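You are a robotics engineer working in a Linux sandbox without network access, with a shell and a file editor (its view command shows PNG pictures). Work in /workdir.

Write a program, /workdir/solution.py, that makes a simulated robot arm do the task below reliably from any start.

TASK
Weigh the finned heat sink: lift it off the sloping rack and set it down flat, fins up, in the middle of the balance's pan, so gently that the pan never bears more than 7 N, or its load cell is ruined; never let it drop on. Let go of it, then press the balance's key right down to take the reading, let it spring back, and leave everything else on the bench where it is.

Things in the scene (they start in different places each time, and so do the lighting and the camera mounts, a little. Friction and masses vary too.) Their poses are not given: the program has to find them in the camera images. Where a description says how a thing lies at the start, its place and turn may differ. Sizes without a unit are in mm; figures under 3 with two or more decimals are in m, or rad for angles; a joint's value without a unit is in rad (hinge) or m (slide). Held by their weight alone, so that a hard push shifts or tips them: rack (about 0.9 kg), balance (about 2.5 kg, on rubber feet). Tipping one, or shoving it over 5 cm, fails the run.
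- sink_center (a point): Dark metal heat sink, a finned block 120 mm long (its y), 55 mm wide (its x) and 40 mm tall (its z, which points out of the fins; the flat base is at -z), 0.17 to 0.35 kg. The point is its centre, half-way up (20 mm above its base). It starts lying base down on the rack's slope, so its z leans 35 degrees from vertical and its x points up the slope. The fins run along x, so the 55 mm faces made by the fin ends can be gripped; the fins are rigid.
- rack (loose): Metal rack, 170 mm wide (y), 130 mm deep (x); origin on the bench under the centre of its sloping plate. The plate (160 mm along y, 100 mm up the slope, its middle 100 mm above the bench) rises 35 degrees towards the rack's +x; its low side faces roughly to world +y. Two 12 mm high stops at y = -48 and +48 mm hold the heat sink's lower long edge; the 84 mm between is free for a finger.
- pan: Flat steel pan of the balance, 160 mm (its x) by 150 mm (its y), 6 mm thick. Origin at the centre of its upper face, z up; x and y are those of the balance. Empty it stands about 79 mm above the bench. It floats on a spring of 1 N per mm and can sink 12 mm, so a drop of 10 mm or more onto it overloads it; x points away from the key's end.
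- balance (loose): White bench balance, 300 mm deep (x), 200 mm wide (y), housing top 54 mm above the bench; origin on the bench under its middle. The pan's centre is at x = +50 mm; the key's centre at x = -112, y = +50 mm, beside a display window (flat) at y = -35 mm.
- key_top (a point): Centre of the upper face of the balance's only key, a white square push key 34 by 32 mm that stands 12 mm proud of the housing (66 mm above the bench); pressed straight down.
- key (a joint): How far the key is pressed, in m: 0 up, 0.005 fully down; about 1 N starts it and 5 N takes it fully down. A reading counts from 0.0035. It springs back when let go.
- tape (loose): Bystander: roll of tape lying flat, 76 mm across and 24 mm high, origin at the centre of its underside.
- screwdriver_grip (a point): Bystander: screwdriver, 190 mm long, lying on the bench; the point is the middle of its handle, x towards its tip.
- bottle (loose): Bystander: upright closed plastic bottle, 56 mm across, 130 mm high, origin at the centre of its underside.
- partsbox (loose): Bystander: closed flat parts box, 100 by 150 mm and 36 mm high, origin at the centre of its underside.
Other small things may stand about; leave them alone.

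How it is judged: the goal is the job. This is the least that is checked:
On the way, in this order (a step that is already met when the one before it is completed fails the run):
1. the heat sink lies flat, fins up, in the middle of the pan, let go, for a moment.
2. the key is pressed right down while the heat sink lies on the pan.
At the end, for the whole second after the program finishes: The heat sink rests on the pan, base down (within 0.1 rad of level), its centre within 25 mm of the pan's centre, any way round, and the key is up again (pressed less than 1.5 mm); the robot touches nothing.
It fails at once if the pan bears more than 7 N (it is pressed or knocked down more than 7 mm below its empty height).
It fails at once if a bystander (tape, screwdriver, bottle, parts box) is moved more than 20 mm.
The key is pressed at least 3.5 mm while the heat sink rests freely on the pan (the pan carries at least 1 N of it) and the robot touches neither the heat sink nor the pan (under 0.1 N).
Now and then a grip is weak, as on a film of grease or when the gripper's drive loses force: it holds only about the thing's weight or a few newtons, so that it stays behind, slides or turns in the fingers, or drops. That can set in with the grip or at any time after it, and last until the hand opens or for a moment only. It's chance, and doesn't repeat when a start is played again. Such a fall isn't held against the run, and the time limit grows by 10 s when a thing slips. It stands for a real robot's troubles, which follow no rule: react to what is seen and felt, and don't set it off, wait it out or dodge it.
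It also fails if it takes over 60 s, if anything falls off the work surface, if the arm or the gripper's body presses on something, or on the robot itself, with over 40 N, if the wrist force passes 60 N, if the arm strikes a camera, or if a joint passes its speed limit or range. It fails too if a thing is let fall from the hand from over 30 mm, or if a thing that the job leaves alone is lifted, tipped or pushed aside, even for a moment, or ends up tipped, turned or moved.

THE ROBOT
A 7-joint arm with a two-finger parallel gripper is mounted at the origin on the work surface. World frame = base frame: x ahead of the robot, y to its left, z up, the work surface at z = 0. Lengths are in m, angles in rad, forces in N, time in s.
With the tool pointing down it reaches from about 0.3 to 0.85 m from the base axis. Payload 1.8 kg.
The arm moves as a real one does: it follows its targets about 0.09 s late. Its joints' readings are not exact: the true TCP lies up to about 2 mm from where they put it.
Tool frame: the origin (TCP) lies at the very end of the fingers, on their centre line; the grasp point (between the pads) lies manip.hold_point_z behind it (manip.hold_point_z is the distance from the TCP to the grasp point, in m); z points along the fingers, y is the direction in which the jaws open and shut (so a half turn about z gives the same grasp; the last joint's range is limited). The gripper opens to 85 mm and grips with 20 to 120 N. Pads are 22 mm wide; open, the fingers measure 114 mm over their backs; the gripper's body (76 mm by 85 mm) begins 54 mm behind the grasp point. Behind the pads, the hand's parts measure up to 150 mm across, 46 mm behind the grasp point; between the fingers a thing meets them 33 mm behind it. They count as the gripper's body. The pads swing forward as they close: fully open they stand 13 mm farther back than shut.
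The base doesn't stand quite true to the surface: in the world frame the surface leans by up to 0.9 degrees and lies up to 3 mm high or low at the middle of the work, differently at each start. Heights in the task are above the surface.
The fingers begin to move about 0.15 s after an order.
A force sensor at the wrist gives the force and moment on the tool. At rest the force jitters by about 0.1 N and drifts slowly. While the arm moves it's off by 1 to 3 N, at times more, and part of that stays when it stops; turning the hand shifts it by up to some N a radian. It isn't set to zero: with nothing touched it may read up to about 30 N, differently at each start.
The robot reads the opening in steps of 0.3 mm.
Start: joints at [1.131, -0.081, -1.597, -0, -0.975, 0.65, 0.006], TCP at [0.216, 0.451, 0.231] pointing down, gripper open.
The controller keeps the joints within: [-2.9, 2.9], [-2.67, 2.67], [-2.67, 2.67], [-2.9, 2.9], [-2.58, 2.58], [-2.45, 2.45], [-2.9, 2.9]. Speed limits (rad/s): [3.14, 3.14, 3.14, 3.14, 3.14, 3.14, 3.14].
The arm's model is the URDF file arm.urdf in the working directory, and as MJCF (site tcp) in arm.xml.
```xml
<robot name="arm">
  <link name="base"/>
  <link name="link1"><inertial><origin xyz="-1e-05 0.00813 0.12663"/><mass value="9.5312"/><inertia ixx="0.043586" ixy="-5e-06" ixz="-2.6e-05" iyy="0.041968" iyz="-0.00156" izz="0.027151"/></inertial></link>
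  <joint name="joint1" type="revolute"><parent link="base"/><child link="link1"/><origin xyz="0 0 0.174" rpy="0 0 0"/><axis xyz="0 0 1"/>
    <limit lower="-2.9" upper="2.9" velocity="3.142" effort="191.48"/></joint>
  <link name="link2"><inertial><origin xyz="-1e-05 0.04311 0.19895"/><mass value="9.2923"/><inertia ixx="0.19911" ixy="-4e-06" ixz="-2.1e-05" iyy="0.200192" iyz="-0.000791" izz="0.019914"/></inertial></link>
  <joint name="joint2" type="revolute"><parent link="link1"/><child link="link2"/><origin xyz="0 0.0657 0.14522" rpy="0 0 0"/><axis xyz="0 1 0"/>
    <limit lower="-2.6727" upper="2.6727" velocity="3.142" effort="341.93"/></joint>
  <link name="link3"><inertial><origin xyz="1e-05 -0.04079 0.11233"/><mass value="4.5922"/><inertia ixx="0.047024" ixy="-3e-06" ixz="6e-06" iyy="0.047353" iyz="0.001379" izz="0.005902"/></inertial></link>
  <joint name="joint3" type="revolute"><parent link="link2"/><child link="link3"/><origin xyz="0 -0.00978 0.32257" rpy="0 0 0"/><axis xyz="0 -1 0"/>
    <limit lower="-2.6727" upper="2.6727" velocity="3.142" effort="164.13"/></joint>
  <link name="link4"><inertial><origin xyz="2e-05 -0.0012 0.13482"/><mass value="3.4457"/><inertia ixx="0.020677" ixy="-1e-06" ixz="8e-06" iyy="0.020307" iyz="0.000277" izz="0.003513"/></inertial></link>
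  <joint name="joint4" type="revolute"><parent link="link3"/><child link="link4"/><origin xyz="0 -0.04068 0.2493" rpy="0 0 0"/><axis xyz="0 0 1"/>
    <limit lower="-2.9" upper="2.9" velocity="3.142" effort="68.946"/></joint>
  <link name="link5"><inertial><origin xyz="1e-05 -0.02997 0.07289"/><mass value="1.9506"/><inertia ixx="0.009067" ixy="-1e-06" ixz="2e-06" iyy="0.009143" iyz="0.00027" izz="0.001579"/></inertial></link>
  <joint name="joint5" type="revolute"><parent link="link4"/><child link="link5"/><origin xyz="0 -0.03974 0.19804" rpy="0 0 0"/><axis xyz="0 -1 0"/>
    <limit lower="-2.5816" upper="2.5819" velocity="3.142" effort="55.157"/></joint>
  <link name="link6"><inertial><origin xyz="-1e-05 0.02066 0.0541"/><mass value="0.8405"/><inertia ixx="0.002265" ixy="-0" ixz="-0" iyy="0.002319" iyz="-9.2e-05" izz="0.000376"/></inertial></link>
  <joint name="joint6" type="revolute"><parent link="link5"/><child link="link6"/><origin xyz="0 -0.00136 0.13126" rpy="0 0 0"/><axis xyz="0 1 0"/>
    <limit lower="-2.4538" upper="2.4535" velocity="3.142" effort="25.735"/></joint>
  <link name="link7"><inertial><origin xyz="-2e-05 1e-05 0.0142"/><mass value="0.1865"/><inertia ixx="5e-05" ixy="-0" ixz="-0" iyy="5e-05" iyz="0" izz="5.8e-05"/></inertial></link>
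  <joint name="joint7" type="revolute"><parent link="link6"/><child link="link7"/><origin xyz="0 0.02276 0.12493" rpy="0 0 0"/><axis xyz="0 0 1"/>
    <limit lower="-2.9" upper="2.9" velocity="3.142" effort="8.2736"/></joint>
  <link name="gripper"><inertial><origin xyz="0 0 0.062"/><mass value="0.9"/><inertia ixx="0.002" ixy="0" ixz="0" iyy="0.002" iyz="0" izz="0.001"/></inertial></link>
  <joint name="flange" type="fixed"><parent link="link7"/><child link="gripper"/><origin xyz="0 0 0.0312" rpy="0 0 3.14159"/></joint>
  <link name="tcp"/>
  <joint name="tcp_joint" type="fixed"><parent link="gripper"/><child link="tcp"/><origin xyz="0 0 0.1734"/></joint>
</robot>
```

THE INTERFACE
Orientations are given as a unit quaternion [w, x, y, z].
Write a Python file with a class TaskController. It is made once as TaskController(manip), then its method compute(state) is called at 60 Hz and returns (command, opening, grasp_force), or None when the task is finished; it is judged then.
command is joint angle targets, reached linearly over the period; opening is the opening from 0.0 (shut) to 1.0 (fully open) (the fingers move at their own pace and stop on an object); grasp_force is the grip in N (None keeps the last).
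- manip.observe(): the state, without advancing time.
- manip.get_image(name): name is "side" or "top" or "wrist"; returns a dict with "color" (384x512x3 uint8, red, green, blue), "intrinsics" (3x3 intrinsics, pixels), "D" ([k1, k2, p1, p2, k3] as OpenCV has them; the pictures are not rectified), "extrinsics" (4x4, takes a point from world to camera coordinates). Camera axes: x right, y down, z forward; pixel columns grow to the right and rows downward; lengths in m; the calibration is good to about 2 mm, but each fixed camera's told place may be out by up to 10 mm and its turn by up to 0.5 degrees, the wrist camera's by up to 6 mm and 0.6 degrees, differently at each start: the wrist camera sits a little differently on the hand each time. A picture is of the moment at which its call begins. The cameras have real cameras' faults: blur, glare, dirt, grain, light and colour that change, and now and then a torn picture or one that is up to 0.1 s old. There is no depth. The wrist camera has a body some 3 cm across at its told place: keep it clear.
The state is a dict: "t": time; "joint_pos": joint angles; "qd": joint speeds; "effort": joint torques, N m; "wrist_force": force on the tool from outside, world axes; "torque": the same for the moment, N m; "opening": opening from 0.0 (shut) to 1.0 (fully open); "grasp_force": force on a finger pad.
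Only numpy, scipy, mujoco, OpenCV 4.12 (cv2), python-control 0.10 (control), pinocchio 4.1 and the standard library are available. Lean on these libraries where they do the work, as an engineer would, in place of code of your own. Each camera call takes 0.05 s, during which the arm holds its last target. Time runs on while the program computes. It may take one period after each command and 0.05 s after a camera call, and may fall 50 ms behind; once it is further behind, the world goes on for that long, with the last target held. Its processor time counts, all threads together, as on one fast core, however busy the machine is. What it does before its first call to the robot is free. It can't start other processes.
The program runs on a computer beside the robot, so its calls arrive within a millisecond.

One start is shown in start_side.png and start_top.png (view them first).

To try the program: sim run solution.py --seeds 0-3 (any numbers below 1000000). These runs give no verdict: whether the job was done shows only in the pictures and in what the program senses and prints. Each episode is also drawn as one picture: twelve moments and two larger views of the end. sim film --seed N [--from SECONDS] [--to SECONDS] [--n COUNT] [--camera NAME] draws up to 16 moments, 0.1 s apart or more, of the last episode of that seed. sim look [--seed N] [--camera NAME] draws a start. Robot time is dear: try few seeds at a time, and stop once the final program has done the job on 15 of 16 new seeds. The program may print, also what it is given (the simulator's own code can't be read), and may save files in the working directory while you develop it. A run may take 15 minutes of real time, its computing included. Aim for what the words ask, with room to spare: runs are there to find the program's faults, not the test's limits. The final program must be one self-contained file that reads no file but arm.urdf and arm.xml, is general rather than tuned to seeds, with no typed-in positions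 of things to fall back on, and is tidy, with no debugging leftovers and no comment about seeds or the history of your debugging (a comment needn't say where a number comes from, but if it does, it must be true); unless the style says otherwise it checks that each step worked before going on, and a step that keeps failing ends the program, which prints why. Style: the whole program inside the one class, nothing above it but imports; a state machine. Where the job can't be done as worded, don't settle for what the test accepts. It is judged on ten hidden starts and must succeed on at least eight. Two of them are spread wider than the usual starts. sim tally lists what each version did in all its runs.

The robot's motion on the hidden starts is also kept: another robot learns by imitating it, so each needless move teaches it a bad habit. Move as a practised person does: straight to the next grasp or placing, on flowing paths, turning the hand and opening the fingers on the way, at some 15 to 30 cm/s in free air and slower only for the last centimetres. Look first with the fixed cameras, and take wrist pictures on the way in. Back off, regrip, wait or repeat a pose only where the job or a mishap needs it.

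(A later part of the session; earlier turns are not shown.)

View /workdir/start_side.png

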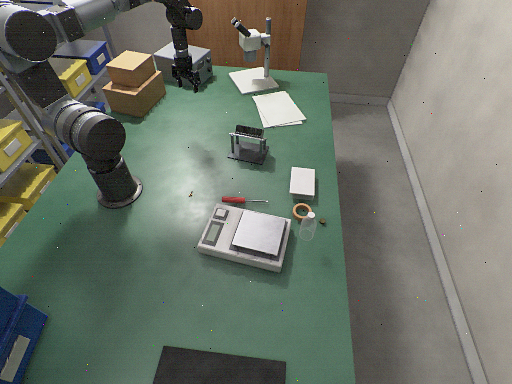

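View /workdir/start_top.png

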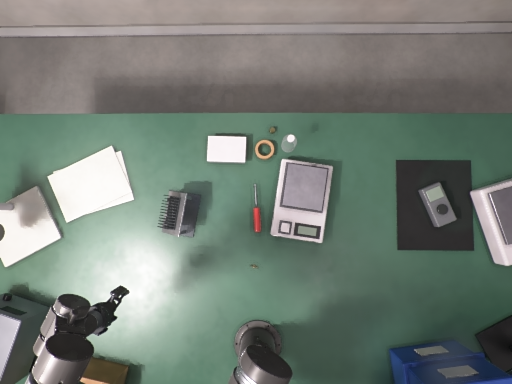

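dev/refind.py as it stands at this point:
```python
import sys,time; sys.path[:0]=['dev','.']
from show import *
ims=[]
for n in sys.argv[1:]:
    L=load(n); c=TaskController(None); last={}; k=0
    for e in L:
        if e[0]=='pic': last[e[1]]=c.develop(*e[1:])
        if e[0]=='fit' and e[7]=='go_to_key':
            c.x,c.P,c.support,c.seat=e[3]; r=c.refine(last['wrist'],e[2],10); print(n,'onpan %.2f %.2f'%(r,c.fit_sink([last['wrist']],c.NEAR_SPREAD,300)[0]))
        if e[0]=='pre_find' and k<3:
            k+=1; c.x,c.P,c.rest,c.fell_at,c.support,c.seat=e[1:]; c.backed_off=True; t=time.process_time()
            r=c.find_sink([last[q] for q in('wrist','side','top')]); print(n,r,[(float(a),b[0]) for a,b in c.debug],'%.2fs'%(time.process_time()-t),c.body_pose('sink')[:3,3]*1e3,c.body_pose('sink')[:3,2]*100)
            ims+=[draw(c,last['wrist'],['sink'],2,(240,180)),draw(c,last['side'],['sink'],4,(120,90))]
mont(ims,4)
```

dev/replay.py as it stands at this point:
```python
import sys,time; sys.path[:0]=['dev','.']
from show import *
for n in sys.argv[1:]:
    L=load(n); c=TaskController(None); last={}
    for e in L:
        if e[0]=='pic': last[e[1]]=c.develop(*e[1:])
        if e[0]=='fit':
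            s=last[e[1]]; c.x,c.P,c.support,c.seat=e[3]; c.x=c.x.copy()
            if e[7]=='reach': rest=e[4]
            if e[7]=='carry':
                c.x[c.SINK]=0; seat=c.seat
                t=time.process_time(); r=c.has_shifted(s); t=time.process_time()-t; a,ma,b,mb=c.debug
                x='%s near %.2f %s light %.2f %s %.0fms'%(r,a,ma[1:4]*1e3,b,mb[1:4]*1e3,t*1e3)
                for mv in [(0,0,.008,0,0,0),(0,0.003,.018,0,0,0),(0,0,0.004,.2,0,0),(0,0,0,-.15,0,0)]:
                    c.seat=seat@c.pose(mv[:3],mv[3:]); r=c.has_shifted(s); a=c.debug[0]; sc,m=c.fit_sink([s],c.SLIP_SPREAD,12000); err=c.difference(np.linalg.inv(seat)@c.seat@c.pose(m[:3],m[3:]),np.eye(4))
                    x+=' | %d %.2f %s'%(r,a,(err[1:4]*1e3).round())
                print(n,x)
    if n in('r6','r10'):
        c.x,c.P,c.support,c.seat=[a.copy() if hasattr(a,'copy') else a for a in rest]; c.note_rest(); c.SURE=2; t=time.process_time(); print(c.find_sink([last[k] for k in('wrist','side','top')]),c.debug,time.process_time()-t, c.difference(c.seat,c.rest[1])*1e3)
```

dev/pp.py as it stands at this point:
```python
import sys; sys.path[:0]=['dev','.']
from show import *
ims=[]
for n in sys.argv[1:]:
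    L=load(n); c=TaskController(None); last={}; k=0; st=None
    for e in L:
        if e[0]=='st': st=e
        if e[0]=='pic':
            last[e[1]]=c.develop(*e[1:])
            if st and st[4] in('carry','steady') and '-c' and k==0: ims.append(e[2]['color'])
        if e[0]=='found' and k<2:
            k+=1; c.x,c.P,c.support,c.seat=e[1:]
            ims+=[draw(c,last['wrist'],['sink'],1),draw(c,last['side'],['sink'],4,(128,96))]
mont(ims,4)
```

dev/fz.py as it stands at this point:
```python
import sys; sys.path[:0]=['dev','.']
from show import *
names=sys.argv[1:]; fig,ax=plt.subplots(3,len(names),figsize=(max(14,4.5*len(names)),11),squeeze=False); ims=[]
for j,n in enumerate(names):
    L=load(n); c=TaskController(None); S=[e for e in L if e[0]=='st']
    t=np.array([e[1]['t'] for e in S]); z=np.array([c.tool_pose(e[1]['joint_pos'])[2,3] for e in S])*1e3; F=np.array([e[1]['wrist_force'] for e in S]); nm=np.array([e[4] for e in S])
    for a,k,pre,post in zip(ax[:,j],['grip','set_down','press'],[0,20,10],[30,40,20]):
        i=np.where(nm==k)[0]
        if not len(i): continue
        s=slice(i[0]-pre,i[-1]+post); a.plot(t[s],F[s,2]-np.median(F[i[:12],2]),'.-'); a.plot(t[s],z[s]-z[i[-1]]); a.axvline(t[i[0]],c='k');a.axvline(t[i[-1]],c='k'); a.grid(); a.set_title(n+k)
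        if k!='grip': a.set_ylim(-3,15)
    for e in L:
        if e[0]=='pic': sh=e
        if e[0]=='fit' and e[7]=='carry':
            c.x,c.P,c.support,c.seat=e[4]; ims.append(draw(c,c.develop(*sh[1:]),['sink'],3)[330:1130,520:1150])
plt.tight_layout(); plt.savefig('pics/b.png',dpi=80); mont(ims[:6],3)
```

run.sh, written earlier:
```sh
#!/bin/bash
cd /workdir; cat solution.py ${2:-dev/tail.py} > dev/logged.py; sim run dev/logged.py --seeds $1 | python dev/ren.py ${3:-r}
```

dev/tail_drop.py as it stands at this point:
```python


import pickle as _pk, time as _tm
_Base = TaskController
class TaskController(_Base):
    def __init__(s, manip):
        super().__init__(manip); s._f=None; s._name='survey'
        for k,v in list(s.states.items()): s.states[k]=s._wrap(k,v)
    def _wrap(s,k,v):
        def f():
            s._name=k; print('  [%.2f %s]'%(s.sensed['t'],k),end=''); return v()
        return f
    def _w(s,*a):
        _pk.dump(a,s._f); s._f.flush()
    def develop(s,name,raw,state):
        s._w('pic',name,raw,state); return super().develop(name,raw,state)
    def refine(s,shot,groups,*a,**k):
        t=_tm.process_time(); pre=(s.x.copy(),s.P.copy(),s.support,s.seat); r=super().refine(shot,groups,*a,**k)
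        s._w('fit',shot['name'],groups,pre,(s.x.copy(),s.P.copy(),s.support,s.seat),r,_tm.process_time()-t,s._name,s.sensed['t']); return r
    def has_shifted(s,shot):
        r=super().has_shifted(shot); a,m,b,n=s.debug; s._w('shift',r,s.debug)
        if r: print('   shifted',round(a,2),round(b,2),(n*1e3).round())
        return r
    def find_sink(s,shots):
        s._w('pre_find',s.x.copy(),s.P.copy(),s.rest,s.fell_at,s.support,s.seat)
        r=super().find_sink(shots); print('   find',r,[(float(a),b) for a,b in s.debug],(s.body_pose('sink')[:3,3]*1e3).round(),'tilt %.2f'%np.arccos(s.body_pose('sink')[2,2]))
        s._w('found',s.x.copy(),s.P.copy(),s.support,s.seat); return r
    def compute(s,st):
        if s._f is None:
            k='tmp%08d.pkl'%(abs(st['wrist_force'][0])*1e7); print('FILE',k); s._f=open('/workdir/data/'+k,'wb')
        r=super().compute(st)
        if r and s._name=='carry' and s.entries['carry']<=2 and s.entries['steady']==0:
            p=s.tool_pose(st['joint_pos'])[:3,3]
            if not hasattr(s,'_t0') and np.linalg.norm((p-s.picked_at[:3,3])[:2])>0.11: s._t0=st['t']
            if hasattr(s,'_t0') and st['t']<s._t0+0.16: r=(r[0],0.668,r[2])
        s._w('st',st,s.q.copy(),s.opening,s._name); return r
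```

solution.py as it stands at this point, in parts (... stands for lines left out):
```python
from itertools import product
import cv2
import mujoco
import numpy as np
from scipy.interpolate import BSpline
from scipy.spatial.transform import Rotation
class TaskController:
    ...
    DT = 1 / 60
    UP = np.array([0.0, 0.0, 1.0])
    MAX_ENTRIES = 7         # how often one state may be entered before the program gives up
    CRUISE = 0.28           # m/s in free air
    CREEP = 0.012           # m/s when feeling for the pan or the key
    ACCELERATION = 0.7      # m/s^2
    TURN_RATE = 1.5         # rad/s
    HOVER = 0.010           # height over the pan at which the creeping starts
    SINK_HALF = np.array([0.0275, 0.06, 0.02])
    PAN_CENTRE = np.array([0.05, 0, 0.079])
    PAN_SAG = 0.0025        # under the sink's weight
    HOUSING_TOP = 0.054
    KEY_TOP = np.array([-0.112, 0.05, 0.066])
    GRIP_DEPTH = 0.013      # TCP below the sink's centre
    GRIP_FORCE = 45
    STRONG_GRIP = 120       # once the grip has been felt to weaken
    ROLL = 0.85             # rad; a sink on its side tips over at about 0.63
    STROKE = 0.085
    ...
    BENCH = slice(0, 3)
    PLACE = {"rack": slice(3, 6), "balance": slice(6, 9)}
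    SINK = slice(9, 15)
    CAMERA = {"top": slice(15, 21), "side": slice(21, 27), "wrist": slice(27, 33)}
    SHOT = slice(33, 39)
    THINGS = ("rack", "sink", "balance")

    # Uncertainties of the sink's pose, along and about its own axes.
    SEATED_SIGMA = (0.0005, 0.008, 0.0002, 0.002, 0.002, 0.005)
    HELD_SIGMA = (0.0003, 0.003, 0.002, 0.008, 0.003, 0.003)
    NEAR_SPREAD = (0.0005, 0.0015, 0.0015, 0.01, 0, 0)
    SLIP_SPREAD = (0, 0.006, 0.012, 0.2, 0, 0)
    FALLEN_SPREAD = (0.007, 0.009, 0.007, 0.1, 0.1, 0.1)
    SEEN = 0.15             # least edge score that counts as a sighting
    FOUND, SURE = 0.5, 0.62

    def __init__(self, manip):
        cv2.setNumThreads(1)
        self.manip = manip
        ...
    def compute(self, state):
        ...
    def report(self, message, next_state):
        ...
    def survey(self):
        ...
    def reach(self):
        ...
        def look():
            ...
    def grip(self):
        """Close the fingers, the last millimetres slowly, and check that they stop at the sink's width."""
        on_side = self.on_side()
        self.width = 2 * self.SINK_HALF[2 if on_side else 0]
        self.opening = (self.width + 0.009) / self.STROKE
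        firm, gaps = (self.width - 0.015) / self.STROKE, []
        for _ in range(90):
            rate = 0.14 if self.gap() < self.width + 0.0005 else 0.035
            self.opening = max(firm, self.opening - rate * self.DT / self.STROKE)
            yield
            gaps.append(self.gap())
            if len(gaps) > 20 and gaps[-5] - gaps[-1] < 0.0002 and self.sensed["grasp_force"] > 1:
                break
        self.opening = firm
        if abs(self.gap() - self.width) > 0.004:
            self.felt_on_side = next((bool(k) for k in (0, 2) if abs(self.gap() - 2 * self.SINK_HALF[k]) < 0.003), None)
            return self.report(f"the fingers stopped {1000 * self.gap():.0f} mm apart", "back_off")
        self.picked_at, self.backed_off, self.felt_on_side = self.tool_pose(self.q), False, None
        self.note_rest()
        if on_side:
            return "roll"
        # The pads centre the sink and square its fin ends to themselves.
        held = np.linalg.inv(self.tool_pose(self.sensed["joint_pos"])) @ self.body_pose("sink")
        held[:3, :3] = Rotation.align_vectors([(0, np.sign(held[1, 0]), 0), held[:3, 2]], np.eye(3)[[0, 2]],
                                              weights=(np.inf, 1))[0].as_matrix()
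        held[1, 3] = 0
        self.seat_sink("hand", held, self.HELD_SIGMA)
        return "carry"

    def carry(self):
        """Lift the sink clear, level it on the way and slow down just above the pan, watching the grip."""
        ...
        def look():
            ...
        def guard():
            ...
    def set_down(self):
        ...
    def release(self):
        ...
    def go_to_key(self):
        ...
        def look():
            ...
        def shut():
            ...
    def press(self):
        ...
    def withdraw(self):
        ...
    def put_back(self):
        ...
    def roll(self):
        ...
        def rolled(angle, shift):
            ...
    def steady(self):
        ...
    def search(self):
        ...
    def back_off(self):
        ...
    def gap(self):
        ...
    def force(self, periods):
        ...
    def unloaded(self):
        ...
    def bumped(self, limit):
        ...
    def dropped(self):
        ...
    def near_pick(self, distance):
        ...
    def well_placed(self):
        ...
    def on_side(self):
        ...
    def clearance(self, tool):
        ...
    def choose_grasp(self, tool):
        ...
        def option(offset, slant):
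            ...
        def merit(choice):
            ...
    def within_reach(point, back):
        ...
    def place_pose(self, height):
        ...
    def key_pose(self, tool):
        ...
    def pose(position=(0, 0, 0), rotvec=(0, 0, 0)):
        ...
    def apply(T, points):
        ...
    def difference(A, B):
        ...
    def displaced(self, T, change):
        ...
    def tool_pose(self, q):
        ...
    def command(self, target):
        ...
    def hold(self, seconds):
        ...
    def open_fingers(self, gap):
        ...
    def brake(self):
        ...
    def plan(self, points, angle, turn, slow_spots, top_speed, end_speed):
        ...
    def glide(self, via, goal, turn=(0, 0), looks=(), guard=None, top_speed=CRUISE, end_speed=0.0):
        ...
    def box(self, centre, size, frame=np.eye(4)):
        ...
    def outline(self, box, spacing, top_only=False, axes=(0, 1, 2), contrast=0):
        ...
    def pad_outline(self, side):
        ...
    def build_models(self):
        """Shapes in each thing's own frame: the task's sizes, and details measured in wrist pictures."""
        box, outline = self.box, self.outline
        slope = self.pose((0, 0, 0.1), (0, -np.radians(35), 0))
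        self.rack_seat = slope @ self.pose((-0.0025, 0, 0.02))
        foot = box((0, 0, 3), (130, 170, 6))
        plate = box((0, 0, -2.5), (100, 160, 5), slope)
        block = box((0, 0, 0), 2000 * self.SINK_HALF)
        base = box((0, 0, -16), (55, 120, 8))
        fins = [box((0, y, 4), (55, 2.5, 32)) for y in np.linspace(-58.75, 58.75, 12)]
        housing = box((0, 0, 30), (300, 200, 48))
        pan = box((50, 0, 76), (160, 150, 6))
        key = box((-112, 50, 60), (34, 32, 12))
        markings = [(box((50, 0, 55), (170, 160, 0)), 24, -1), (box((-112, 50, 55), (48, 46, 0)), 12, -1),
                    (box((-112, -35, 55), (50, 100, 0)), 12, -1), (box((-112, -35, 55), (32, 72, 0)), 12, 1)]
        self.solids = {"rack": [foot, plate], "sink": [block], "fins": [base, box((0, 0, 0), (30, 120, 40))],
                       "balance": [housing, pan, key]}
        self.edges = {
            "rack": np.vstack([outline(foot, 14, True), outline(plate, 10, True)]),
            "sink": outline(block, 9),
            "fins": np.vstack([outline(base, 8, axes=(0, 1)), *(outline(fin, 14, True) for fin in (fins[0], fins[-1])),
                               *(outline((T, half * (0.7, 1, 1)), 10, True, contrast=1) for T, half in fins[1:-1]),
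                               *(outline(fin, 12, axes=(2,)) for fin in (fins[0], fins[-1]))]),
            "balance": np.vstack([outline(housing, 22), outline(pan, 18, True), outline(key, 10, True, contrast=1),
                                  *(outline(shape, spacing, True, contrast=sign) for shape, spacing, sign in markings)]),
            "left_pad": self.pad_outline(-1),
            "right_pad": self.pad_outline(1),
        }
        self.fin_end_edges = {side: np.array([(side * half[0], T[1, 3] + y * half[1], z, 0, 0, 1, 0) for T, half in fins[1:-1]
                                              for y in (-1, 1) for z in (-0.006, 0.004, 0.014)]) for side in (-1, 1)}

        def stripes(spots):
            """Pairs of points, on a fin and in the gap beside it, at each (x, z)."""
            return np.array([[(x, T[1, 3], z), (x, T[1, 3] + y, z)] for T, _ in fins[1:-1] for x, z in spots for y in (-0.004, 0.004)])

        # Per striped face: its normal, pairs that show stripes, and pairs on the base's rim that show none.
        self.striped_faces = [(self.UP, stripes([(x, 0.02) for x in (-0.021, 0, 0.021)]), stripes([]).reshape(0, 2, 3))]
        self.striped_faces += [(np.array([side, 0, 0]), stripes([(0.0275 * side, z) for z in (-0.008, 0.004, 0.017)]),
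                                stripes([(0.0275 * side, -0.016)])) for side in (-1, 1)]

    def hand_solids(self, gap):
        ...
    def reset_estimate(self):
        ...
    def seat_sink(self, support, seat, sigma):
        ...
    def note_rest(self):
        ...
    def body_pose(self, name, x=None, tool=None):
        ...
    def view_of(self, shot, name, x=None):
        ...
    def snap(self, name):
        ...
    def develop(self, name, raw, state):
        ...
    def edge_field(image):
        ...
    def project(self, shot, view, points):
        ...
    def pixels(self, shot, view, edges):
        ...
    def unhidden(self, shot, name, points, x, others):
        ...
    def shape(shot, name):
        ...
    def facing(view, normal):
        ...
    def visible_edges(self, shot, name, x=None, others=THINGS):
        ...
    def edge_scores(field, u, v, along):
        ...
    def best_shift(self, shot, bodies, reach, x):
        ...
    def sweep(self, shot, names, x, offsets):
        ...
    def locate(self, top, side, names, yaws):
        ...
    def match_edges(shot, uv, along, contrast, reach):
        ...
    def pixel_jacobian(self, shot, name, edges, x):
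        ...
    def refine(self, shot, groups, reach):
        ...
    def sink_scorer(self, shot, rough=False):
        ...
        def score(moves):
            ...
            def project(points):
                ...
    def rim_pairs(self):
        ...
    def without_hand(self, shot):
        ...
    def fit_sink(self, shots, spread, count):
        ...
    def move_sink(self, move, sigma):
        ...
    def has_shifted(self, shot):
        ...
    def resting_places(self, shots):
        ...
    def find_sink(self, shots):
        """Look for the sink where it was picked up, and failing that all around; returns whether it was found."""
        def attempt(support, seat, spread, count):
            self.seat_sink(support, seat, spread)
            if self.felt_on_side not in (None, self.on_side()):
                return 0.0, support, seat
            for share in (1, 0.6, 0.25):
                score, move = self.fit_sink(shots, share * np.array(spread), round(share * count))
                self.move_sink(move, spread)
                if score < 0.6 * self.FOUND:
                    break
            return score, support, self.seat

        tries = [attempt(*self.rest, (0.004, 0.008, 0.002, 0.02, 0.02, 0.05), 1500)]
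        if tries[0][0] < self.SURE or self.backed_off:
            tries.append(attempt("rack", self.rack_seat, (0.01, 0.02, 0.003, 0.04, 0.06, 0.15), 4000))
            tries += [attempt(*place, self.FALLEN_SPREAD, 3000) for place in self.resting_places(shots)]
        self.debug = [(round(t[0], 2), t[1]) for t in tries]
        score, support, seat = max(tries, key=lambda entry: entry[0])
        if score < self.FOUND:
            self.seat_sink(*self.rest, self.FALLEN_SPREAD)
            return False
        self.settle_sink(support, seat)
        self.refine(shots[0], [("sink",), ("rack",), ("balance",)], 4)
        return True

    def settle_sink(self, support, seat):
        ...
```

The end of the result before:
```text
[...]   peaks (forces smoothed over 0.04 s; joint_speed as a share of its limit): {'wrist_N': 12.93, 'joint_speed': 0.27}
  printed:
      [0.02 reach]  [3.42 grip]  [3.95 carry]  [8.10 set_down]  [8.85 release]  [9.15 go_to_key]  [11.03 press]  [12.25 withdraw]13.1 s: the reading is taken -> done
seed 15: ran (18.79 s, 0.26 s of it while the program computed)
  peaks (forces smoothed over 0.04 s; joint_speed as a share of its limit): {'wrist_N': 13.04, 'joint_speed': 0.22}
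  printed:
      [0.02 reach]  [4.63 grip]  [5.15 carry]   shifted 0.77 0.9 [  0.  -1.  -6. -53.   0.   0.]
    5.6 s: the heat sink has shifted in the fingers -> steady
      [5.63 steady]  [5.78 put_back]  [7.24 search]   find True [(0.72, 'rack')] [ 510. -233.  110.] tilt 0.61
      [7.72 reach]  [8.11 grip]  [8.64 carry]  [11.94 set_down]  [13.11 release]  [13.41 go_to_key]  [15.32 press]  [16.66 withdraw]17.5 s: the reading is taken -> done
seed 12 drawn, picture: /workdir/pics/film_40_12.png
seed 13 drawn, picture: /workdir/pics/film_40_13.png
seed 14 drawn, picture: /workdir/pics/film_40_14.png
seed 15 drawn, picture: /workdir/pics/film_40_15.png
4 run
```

```bash
cd /workdir; python - <<'E'
s=open('solution.py').read()
def rep(a,b):
    global s
    assert s.count(a)==1,(s.count(a),a); s=s.replace(a,b)
def between(a,b,new):
    global s
    i=s.index(a); j=s.index(b,i) if b else len(s); s=s[:i]+new+s[j:]
rep("(-0.021, 0, 0.021)","(-0.015, 0, 0.015)")
rep("for y in (-0.004, 0.004)","for y in (-0.0035, 0.0035)")
between('''            self.seat_sink(support, seat, spread)
            if self.felt''','''        if score < self.FOUND:''','''            self.seat_sink(support, seat, self.FALLEN_SPREAD)
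            if self.felt_on_side not in (None, self.on_side()):
                return 0.0, support, seat
            if spread is None:
                spread = (0.001, 0.009, 0.008, 0.1, 0, 0) if self.on_side() else (0.008, 0.009, 0.001, 0, 0, 0.1)
            for share in (1, 0.3):
                score, move = self.fit_sink(shots, share * np.array(spread), round(share * count))
                self.move_sink(move, self.FALLEN_SPREAD)
            return score, support, self.seat

        tries = [attempt(*self.rest, (0.004, 0.008, 0.002, 0.02, 0.02, 0.05), 1500)]
        if tries[0][0] < self.SURE or self.backed_off:
            tries.append(attempt("rack", self.rack_seat, (0.01, 0.02, 0.003, 0.04, 0.06, 0.15), 4000))
            tries += [attempt(*place, None, 1500) for place in self.resting_places(shots)]
            # It may also lean on something, but only a clearly better fit is taken as proof of that.
            for _, *place in sorted(tries, key=lambda entry: -entry[0])[:2]:
                score, *place = attempt(*place, self.FALLEN_SPREAD, 4000)
                tries.append((score - 0.1, *place))
        self.debug = [(round(t[0], 2), t[1]) for t in tries]
        score, support, seat = max(tries, key=lambda entry: entry[0])
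''')
rep("FALLEN_SPREAD = (0.007, 0.009, 0.007, 0.1, 0.1, 0.1)","FALLEN_SPREAD = (0.007, 0.007, 0.007, 0.12, 0.12, 0.12)")
open('solution.py','w').write(s)
E
OMP_NUM_THREADS=1 python dev/refind.py d11 d12 d14 e15;  OMP_NUM_THREADS=1 python dev/replay.py r{2,4,5,8} | cut -c1-200; python dev/pp.py e15 e14;  python dev/fz.py e12 e13 e14 e15 2>&1 | tail -1; python dev/pp.py e15 e14
```

View /workdir/pics/b.png

View /workdir/pics/a.png

```text
d11 True [(0.68, 'r'), (0.67, 'r'), (0.24, 'b'), (0.2, 'b'), (0.21, 'b'), (0.23, 'b'), (0.22, 'b'), (0.23, 'b'), (0.58, 'r'), (0.57, 'r')] 0.71s [ 514.4 -267.3  113.6] [49.8 28.3 82. ]
d12 True [(0.03, 'r'), (0.08, 'r'), (0.77, 'b'), (0.59, 'b'), (0.59, 'b'), (0.28, 'b'), (0.35, 'b'), (0.36, 'b'), (0.67, 'b'), (0.51, 'b')] 0.73s [592.8  88.3  20.7] [ -0.3   0.4 100. ]
d12 True [(0.68, 'b'), (0.07, 'r'), (0.68, 'b'), (0.53, 'b'), (0.56, 'b'), (0.45, 'b'), (0.36, 'b'), (0.39, 'b'), (0.59, 'b'), (0.59, 'b')] 0.73s [592.6  97.4  21.1] [ -0.6   0.3 100. ]
d14 True [(0.06, 'r'), (0.12, 'r'), (0.85, 'b'), (0.91, 'b'), (0.94, 'b'), (0.78, 'b'), (0.9, 'b'), (0.71, 'b'), (0.88, 'b'), (0.9, 'b')] 0.81s [629.  -78.4  28. ] [69.5 71.9 -0.4]
d14 True [(0.69, 'b'), (0.06, 'r'), (0.64, 'b'), (0.75, 'b'), (0.88, 'b'), (0.62, 'b'), (0.76, 'b'), (0.88, 'b'), (0.8, 'b'), (0.81, 'b')] 0.74s [627.6 -83.   26.7] [68.6 72.7  1. ]
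d14 True [(0.67, 'b'), (0.07, 'r'), (0.65, 'b'), (0.77, 'b'), (0.85, 'b'), (0.64, 'b'), (0.64, 'b'), (0.74, 'b'), (0.75, 'b'), (0.73, 'b')] 0.77s [624.8 -85.7  26.2] [69.2 72.2  2.5]
e15 True [(0.73, 'r'), (0.74, 'r'), (0.22, 'b'), (0.2, 'b'), (0.24, 'b'), (0.26, 'b'), (0.2, 'b'), (0.22, 'b'), (0.64, 'r'), (0.65, 'r')] 0.68s [ 510.4 -233.   110.3] [48.2 30.9 82. ]
e15 onpan 0.34 1.01
r2 False near 0.71 [ 0.7 -2.4  2.5] light 0.71 [ 1.  -2.7 15.5] 19ms | 1 0.40 [ 1. -2.  6.] | 1 0.38 [ 1. -2.  7.] | 1 0.44 [ 1. -2. 25.] | 1 0.55 [ 1. -3.  6.]
r2 False near 0.85 [ 0.8 -1.9  3.5] light 0.86 [ 0.9 -2.2  7. ] 19ms | 1 0.49 [ 1. -2.  5.] | 1 0.31 [ 1. -2.  5.] | 1 0.65 [ 1. -2.  5.] | 1 0.70 [ -0.  -3. -19.]
r4 False near 0.85 [-0.   1.1 -9.7] light 0.92 [ -0.5   2.2 -52.8] 19ms | 1 0.78 [ -1.   3. -66.] | 1 0.49 [ -1.   3. -67.] | 1 0.59 [ -1.   2. -54.] | 1 0.83 [ -0.   2. -50.]
r4 False near 0.88 [ 0.8 -0.  -5.8] light 0.92 [  0.2   0.9 -45.4] 19ms | 1 0.77 [  0.   2. -50.] | 1 0.35 [  0.   2. -51.] | 1 0.67 [  0.   2. -52.] | 0 0.82 [ -0.  -0. -49.]
r4 False near 0.88 [  0.1  -0.8 -17.2] light 0.93 [ -0.3  -0.4 -48.6] 18ms | 1 0.77 [ -0.   0. -57.] | 1 0.35 [ -0.   0. -56.] | 1 0.71 [ -0.  -0. -48.] | 0 0.83 [ -1.  -0. -67.]
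r5 False near 0.89 [ -0.3   0.5 -17.5] light 0.93 [ -0.3   2.  -47. ] 18ms | 1 0.85 [ -0.   2. -48.] | 1 0.47 [ -0.   2. -48.] | 1 0.74 [-10.   3.  -4.] | 1 0.80 [  0.   2. -34.]
r5 False near 0.87 [ 0.4  1.1 -8. ] light 0.90 [  0.    2.1 -34.3] 18ms | 0 0.85 [ -0.   2. -42.] | 1 0.34 [  0.   2. -21.] | 1 0.72 [-9.  3. -3.] | 1 0.77 [ -1.   1. -48.]
r5 False near 0.88 [  0.2   1.6 -10.3] light 0.91 [ -0.2   1.6 -31.4] 18ms | 1 0.84 [ -0.   3. -39.] | 1 0.32 [ -0.   3. -46.] | 1 0.69 [-10.   3.  -1.] | 1 0.77 [ -1.   1. -48.]
r8 False near 0.88 [1.2 2.8 4.3] light 0.91 [ 1.3  3.7 -0.1] 18ms | 0 0.88 [1. 4. 1.] | 1 0.34 [ -1.   3. -85.] | 1 0.57 [ 1.  4. -0.] | 1 0.79 [1. 3. 4.]
r8 False near 0.91 [1.2 2.7 3.6] light 0.94 [1.7 4.  9.4] 18ms | 0 0.91 [2. 4. 8.] | 1 0.40 [2. 4. 9.] | 1 0.58 [2. 4. 9.] | 1 0.80 [2. 4. 9.]
r8 False near 0.85 [1.2 2.7 1.5] light 0.89 [1.7 4.1 9.2] 19ms | 0 0.86 [ 2.  4. 10.] | 1 0.33 [2. 4. 9.] | 1 0.53 [2. 4. 8.] | 1 0.78 [ 2.  4. 10.]
```

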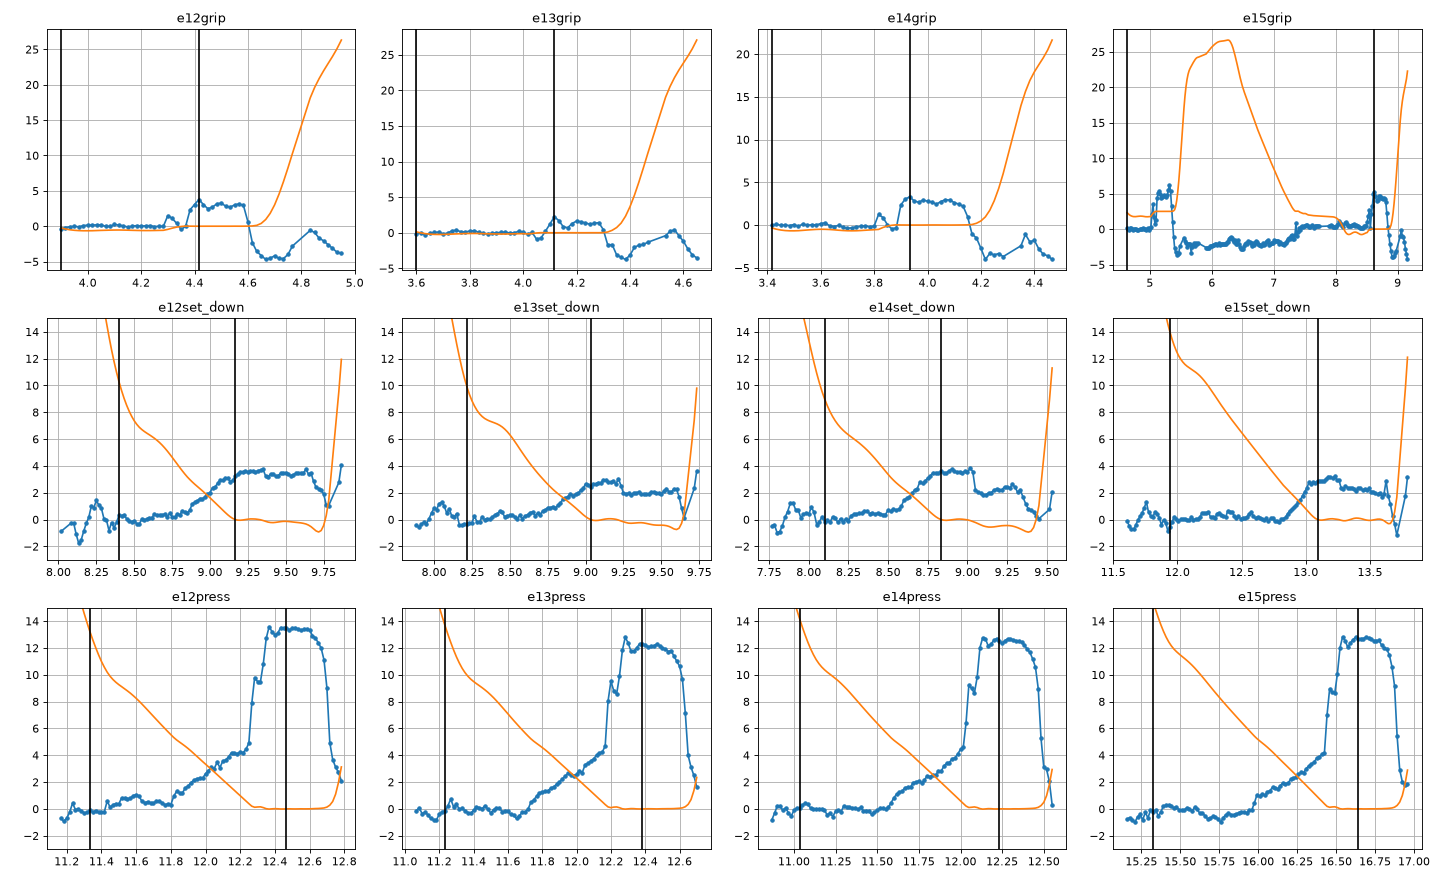

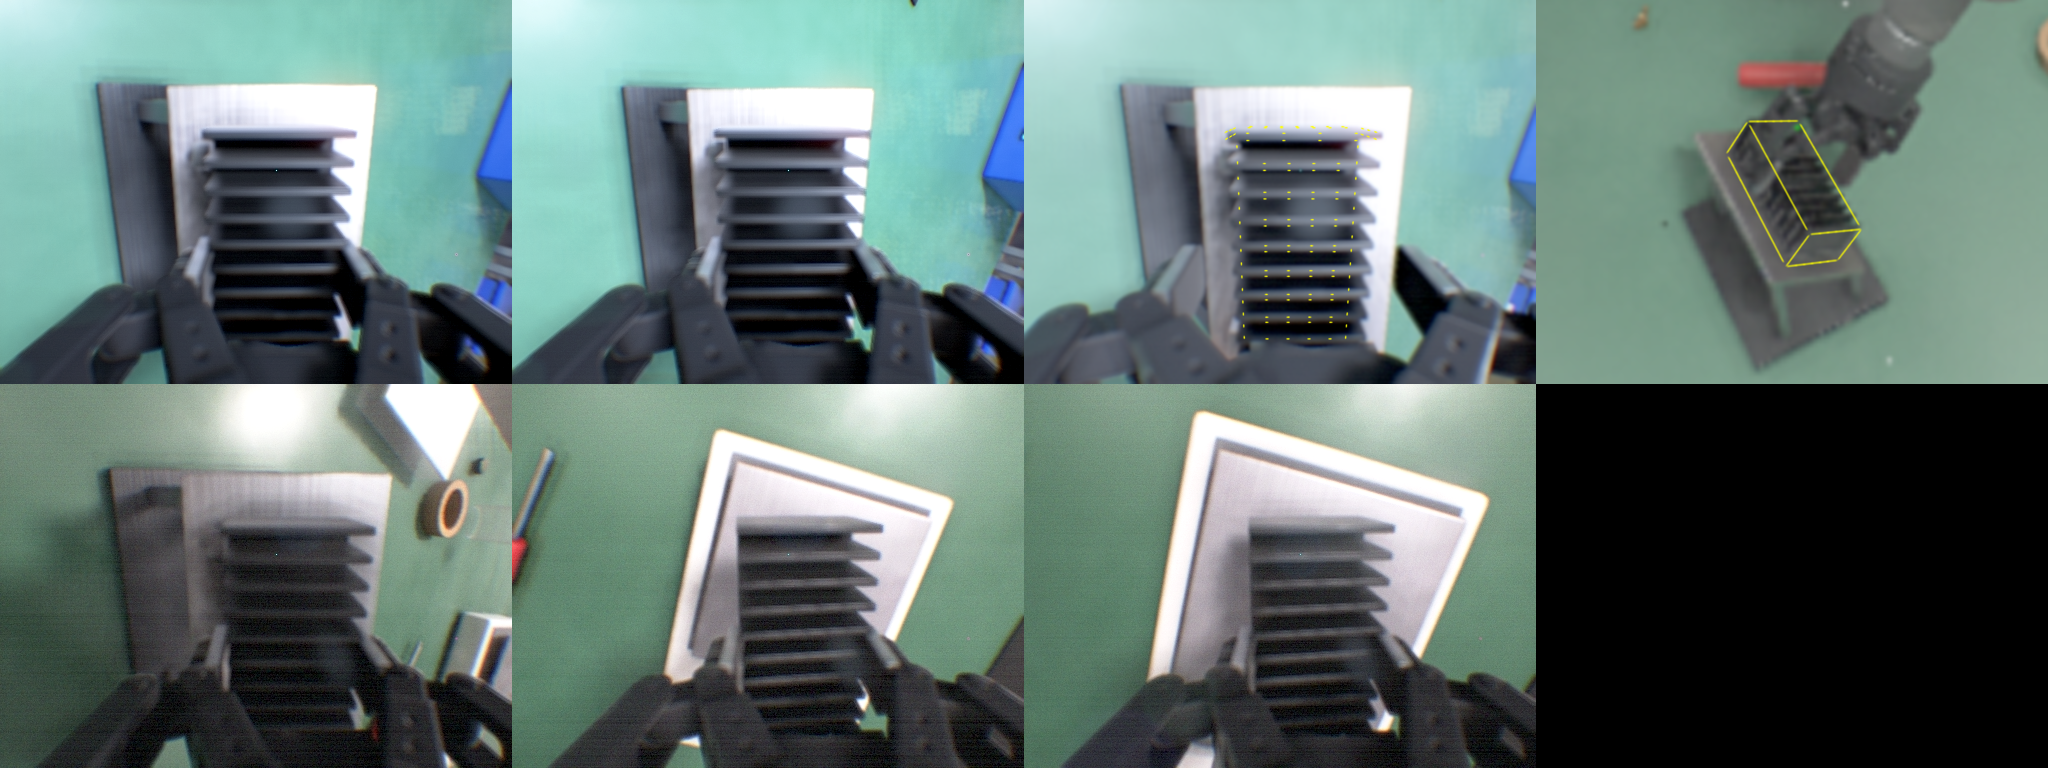

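```bash
cd /workdir; python - <<'E'
s=open('solution.py').read()
def rep(a,b):
    global s
    assert s.count(a)==1,(s.count(a),a); s=s.replace(a,b)
rep('''        self.seat_sink("hand", held, self.HELD_SIGMA)
''','''        self.seat_sink("hand", held, self.HELD_SIGMA)
        score, move = self.fit_sink([self.snap("wrist")], (0, 0.002, 0.003, 0.008, 0, 0), 1000)
        if score > self.FOUND:
            self.move_sink(move, self.HELD_SIGMA)
''')
open('solution.py','w').write(s)
t=open('dev/tail_drop.py').read().replace("s._t0+0.16: r=(r[0],0.668,r[2])","s._t0+0.3: r=(r[0],0.69,r[2])")
open('dev/tail_drop.py','w').write(t)
E
dev/run.sh 14-17 dev/tail_drop.py f
```

```text
seed 14: ran (20.07 s, 2.95 s of it while the program computed)
  peaks (forces smoothed over 0.04 s; joint_speed as a share of its limit): {'wrist_N': 4.0, 'joint_speed': 0.46}
  printed:
      [0.02 reach]  [3.34 grip]  [3.88 carry]5.9 s: the heat sink has slipped out -> search
      [5.92 search]   find False [(0.06, 'rack'), (0.13, 'rack'), (0.27, 'bench'), (0.27, 'bench'), (0.3, 'bench'), (0.22, 'bench'), (0.21, 'bench'), (0.22, 'bench'), (0.22, 'bench'), (0.23, 'bench')] [589. 353. 114.] tilt 0.61
    6.5 s: the heat sink is not to be seen -> back_off
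      [6.51 back_off]  [8.07 search]   find False [(0.06, 'rack'), (0.12, 'rack'), (0.44, 'bench'), (0.29, 'bench'), (0.25, 'bench'), (0.23, 'bench'), (0.24, 'bench'), (0.22, 'bench'), (0.36, 'bench'), (0.2, 'bench')] [589. 353. 114.] tilt 0.61
    8.2 s: the heat sink is not to be seen -> back_off
      [8.17 back_off]  [9.82 search]   find False [(0.04, 'rack'), (0.16, 'rack'), (0.43, 'bench'), (0.31, 'bench'), (0.25, 'bench'), (0.26, 'bench'), (0.28, 'bench'), (0.31, 'bench'), (0.35, 'bench'), (0.19, 'bench')] [589. 353. 114.] tilt 0.61
    9.9 s: the heat sink is not to be seen -> back_off
      [9.92 back_off]  [11.60 search]   find False [(0.04, 'rack'), (0.11, 'rack'), (0.44, 'bench'), (0.29, 'bench'), (0.26, 'bench'), (0.23, 'bench'), (0.25, 'bench'), (0.21, 'bench'), (0.37, 'bench'), (0.24, 'bench')] [589. 353. 114.] tilt 0.61
    11.7 s: the heat sink is not to be seen -> back_off
      [11.70 back_off]  [13.36 search]   find False [(0.03, 'rack'), (0.14, 'rack'), (0.44, 'bench'), (0.34, 'bench'), (0.29, 'bench'), (0.24, 'bench'), (0.25, 'bench'), (0.23, 'bench'), (0.37, 'bench'), (0.24, 'bench')] [589. 353. 114.] tilt 0.61
    13.5 s: the heat sink is not to be seen -> back_off
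      [13.46 back_off]  [15.27 search]   find False [(0.04, 'rack'), (0.13, 'rack'), (0.43, 'bench'), (0.26, 'bench'), (0.26, 'bench'), (0.22, 'bench'), (0.23, 'bench'), (0.21, 'bench'), (0.35, 'bench'), (0.16, 'bench')] [589. 353. 114.] tilt 0.61
    15.4 s: the heat sink is not to be seen -> back_off
      [15.37 back_off]  [17.00 search]   find False [(0.04, 'rack'), (0.13, 'rack'), (0.44, 'bench'), (0.3, 'bench'), (0.29, 'bench'), (0.24, 'bench'), (0.27, 'bench'), (0.31, 'bench'), (0.36, 'bench'), (0.2, 'bench')] [589. 353. 114.] tilt 0.61
    17.1 s: the heat sink is not to be seen -> back_off
      [17.10 back_off]18.8 s: the step 'search' keeps failing -> failed
seed 15: ran (29.7 s, 2.85 s of it while the program computed)
  peaks (forces smoothed over 0.04 s; joint_speed as a share of its limit): {'wrist_N': 5.21, 'joint_speed': 0.56}
  printed:
      [0.02 reach]  [4.72 grip]  [5.23 carry]7.2 s: the heat sink has slipped out -> search
      [7.18 search]   find True [(0.07, 'rack'), (0.08, 'rack'), (0.53, 'bench'), (0.4, 'bench'), (0.42, 'bench'), (0.33, 'bench'), (0.28, 'bench'), (0.34, 'bench'), (0.49, 'bench'), (0.33, 'bench')] [503.  -2.  19.] tilt 0.01
      [7.77 reach]  [10.42 grip]  [10.93 carry]   shifted 0.24 0.25 [ 0. -1. -2. 74.  0.  0.]
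    11.5 s: the heat sink has shifted in the fingers -> steady
      [11.47 steady]11.6 s: the heat sink cannot be made out in the fingers -> steady
      [11.62 steady]11.8 s: the heat sink cannot be made out in the fingers -> steady
      [11.82 steady]  [12.02 carry]  [14.65 set_down]  [15.68 release]  [15.98 go_to_key]16.5 s: the heat sink does not lie well on the pan -> back_off
      [16.48 back_off]  [17.82 search]   find False [(0.44, 'balance'), (0.08, 'rack'), (0.43, 'balance'), (0.35, 'balance'), (0.34, 'balance'), (0.31, 'balance'), (0.32, 'balance'), (0.29, 'balance'), (0.37, 'balance'), (0.38, 'balance')] [542. 188.  95.] tilt 0.01
    17.9 s: the heat sink is not to be seen -> back_off
      [17.92 back_off]  [19.57 search]   find False [(0.43, 'balance'), (0.09, 'rack'), (0.42, 'balance'), (0.35, 'balance'), (0.39, 'balance'), (0.39, 'balance'), (0.29, 'balance'), (0.37, 'balance'), (0.37, 'balance'), (0.37, 'balance')] [542. 188.  95.] tilt 0.01
    19.7 s: the heat sink is not to be seen -> back_off
      [19.68 back_off]  [21.32 search]   find False [(0.44, 'balance'), (0.12, 'rack'), (0.43, 'balance'), (0.33, 'balance'), (0.35, 'balance'), (0.31, 'balance'), (0.31, 'balance'), (0.29, 'balance'), (0.37, 'balance'), (0.39, 'balance')] [542. 188.  95.] tilt 0.01
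    21.4 s: the heat sink is not to be seen -> back_off
      [21.43 back_off]  [23.10 search]   find False [(0.44, 'balance'), (0.08, 'rack'), (0.42, 'balance'), (0.35, 'balance'), (0.38, 'balance'), (0.42, 'balance'), (0.34, 'balance'), (0.37, 'balance'), (0.37, 'balance'), (0.37, 'balance')] [542. 188.  95.] tilt 0.01
    23.2 s: the heat sink is not to be seen -> back_off
      [23.20 back_off]  [24.86 search]   find False [(0.44, 'balance'), (0.09, 'rack'), (0.43, 'balance'), (0.34, 'balance'), (0.34, 'balance'), (0.31, 'balance'), (0.3, 'balance'), (0.29, 'balance'), (0.4, 'balance'), (0.39, 'balance')] [542. 188.  95.] tilt 0.01
    25.0 s: the heat sink is not to be seen -> back_off
      [24.96 back_off]  [26.63 search]   find False [(0.43, 'balance'), (0.08, 'rack'), (0.43, 'balance'), (0.35, 'balance'), (0.38, 'balance'), (0.41, 'balance'), (0.3, 'balance'), (0.37, 'balance'), (0.37, 'balance'), (0.38, 'balance')] [542. 188.  95.] tilt 0.01
    26.7 s: the heat sink is not to be seen -> back_off
      [26.73 back_off]28.4 s: the step 'search' keeps failing -> failed
seed 16: ran (18.77 s, 0.66 s of it while the program computed)
  peaks (forces smoothed over 0.04 s; joint_speed as a share of its limit): {'wrist_N': 12.02, 'joint_speed': 0.38}
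  printed:
      [0.02 reach]  [3.52 grip]  [4.06 carry]6.1 s: the heat sink has slipped out -> search
      [6.08 search]   find True [(-0.01, 'rack'), (0.08, 'rack'), (0.66, 'bench'), (0.63, 'bench'), (0.54, 'bench'), (0.24, 'bench'), (0.31, 'bench'), (0.3, 'bench'), (0.65, 'bench'), (0.58, 'bench')] [654.  51.  20.] tilt 0.01
      [6.66 reach]  [9.28 grip]  [9.79 carry]  [12.49 set_down]  [13.26 release]  [13.56 go_to_key]  [15.47 press]  [16.64 withdraw]17.5 s: the reading is taken -> done
seed 17: ran (26.78 s, 2.9 s of it while the program computed)
  peaks (forces smoothed over 0.04 s; joint_speed as a share of its limit): {'wrist_N': 8.71, 'joint_speed': 0.7}
  printed:
      [0.02 reach]  [4.53 grip]  [5.07 carry]7.0 s: the heat sink has slipped out -> search
      [6.98 search]   find True [(0.04, 'rack'), (0.05, 'rack'), (0.6, 'bench'), (0.84, 'bench'), (0.82, 'bench'), (0.46, 'bench'), (0.58, 'bench'), (0.64, 'bench'), (0.76, 'bench'), (0.78, 'bench')] [554.  53.  28.] tilt 1.60
      [7.57 reach]  [10.94 grip]  [11.51 roll]  [12.62 back_off]  [14.79 search]   find False [(0.28, 'bench'), (0.07, 'rack'), (0.3, 'bench'), (0.3, 'bench'), (0.23, 'bench'), (0.29, 'bench'), (0.28, 'bench'), (0.23, 'bench'), (0.21, 'bench'), (0.23, 'bench')] [510.  75.  24.] tilt 0.01
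    14.9 s: the heat sink is not to be seen -> back_off
      [14.89 back_off]  [16.62 search]   find False [(0.25, 'bench'), (0.04, 'rack'), (0.25, 'bench'), (0.3, 'bench'), (0.26, 'bench'), (0.26, 'bench'), (0.33, 'bench'), (0.28, 'bench'), (0.31, 'bench'), (0.22, 'bench')] [510.  75.  24.] tilt 0.01
    16.7 s: the heat sink is not to be seen -> back_off
      [16.73 back_off]  [18.37 search]   find False [(0.26, 'bench'), (0.09, 'rack'), (0.23, 'bench'), (0.24, 'bench'), (0.24, 'bench'), (0.33, 'bench'), (0.29, 'bench'), (0.34, 'bench'), (0.25, 'bench'), (0.25, 'bench')] [510.  75.  24.] tilt 0.01
    18.5 s: the heat sink is not to be seen -> back_off
      [18.47 back_off]  [20.12 search]   find False [(0.25, 'bench'), (0.04, 'rack'), (0.3, 'bench'), (0.27, 'bench'), (0.29, 'bench'), (0.38, 'bench'), (0.37, 'bench'), (0.32, 'bench'), (0.29, 'bench'), (0.28, 'bench')] [510.  75.  24.] tilt 0.01
    20.2 s: the heat sink is not to be seen -> back_off
      [20.23 back_off]  [21.90 search]   find False [(0.25, 'bench'), (0.09, 'rack'), (0.24, 'bench'), (0.24, 'bench'), (0.25, 'bench'), (0.33, 'bench'), (0.27, 'bench'), (0.33, 'bench'), (0.24, 'bench'), (0.32, 'bench')] [510.  75.  24.] tilt 0.01
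    22.0 s: the heat sink is not to be seen -> back_off
      [22.00 back_off]  [23.72 search]   find False [(0.25, 'bench'), (0.05, 'rack'), (0.31, 'bench'), (0.28, 'bench'), (0.29, 'bench'), (0.38, 'bench'), (0.41, 'bench'), (0.32, 'bench'), (0.27, 'bench'), (0.28, 'bench')] [510.  75.  24.] tilt 0.01
    23.8 s: the heat sink is not to be seen -> back_off
      [23.82 back_off]25.5 s: the step 'search' keeps failing -> failed
seed 14 drawn, picture: /workdir/pics/film_44_14.png
seed 15 drawn, picture: /workdir/pics/film_44_15.png
seed 16 drawn, picture: /workdir/pics/film_44_16.png
seed 17 drawn, picture: /workdir/pics/film_44_17.png
4 run
```

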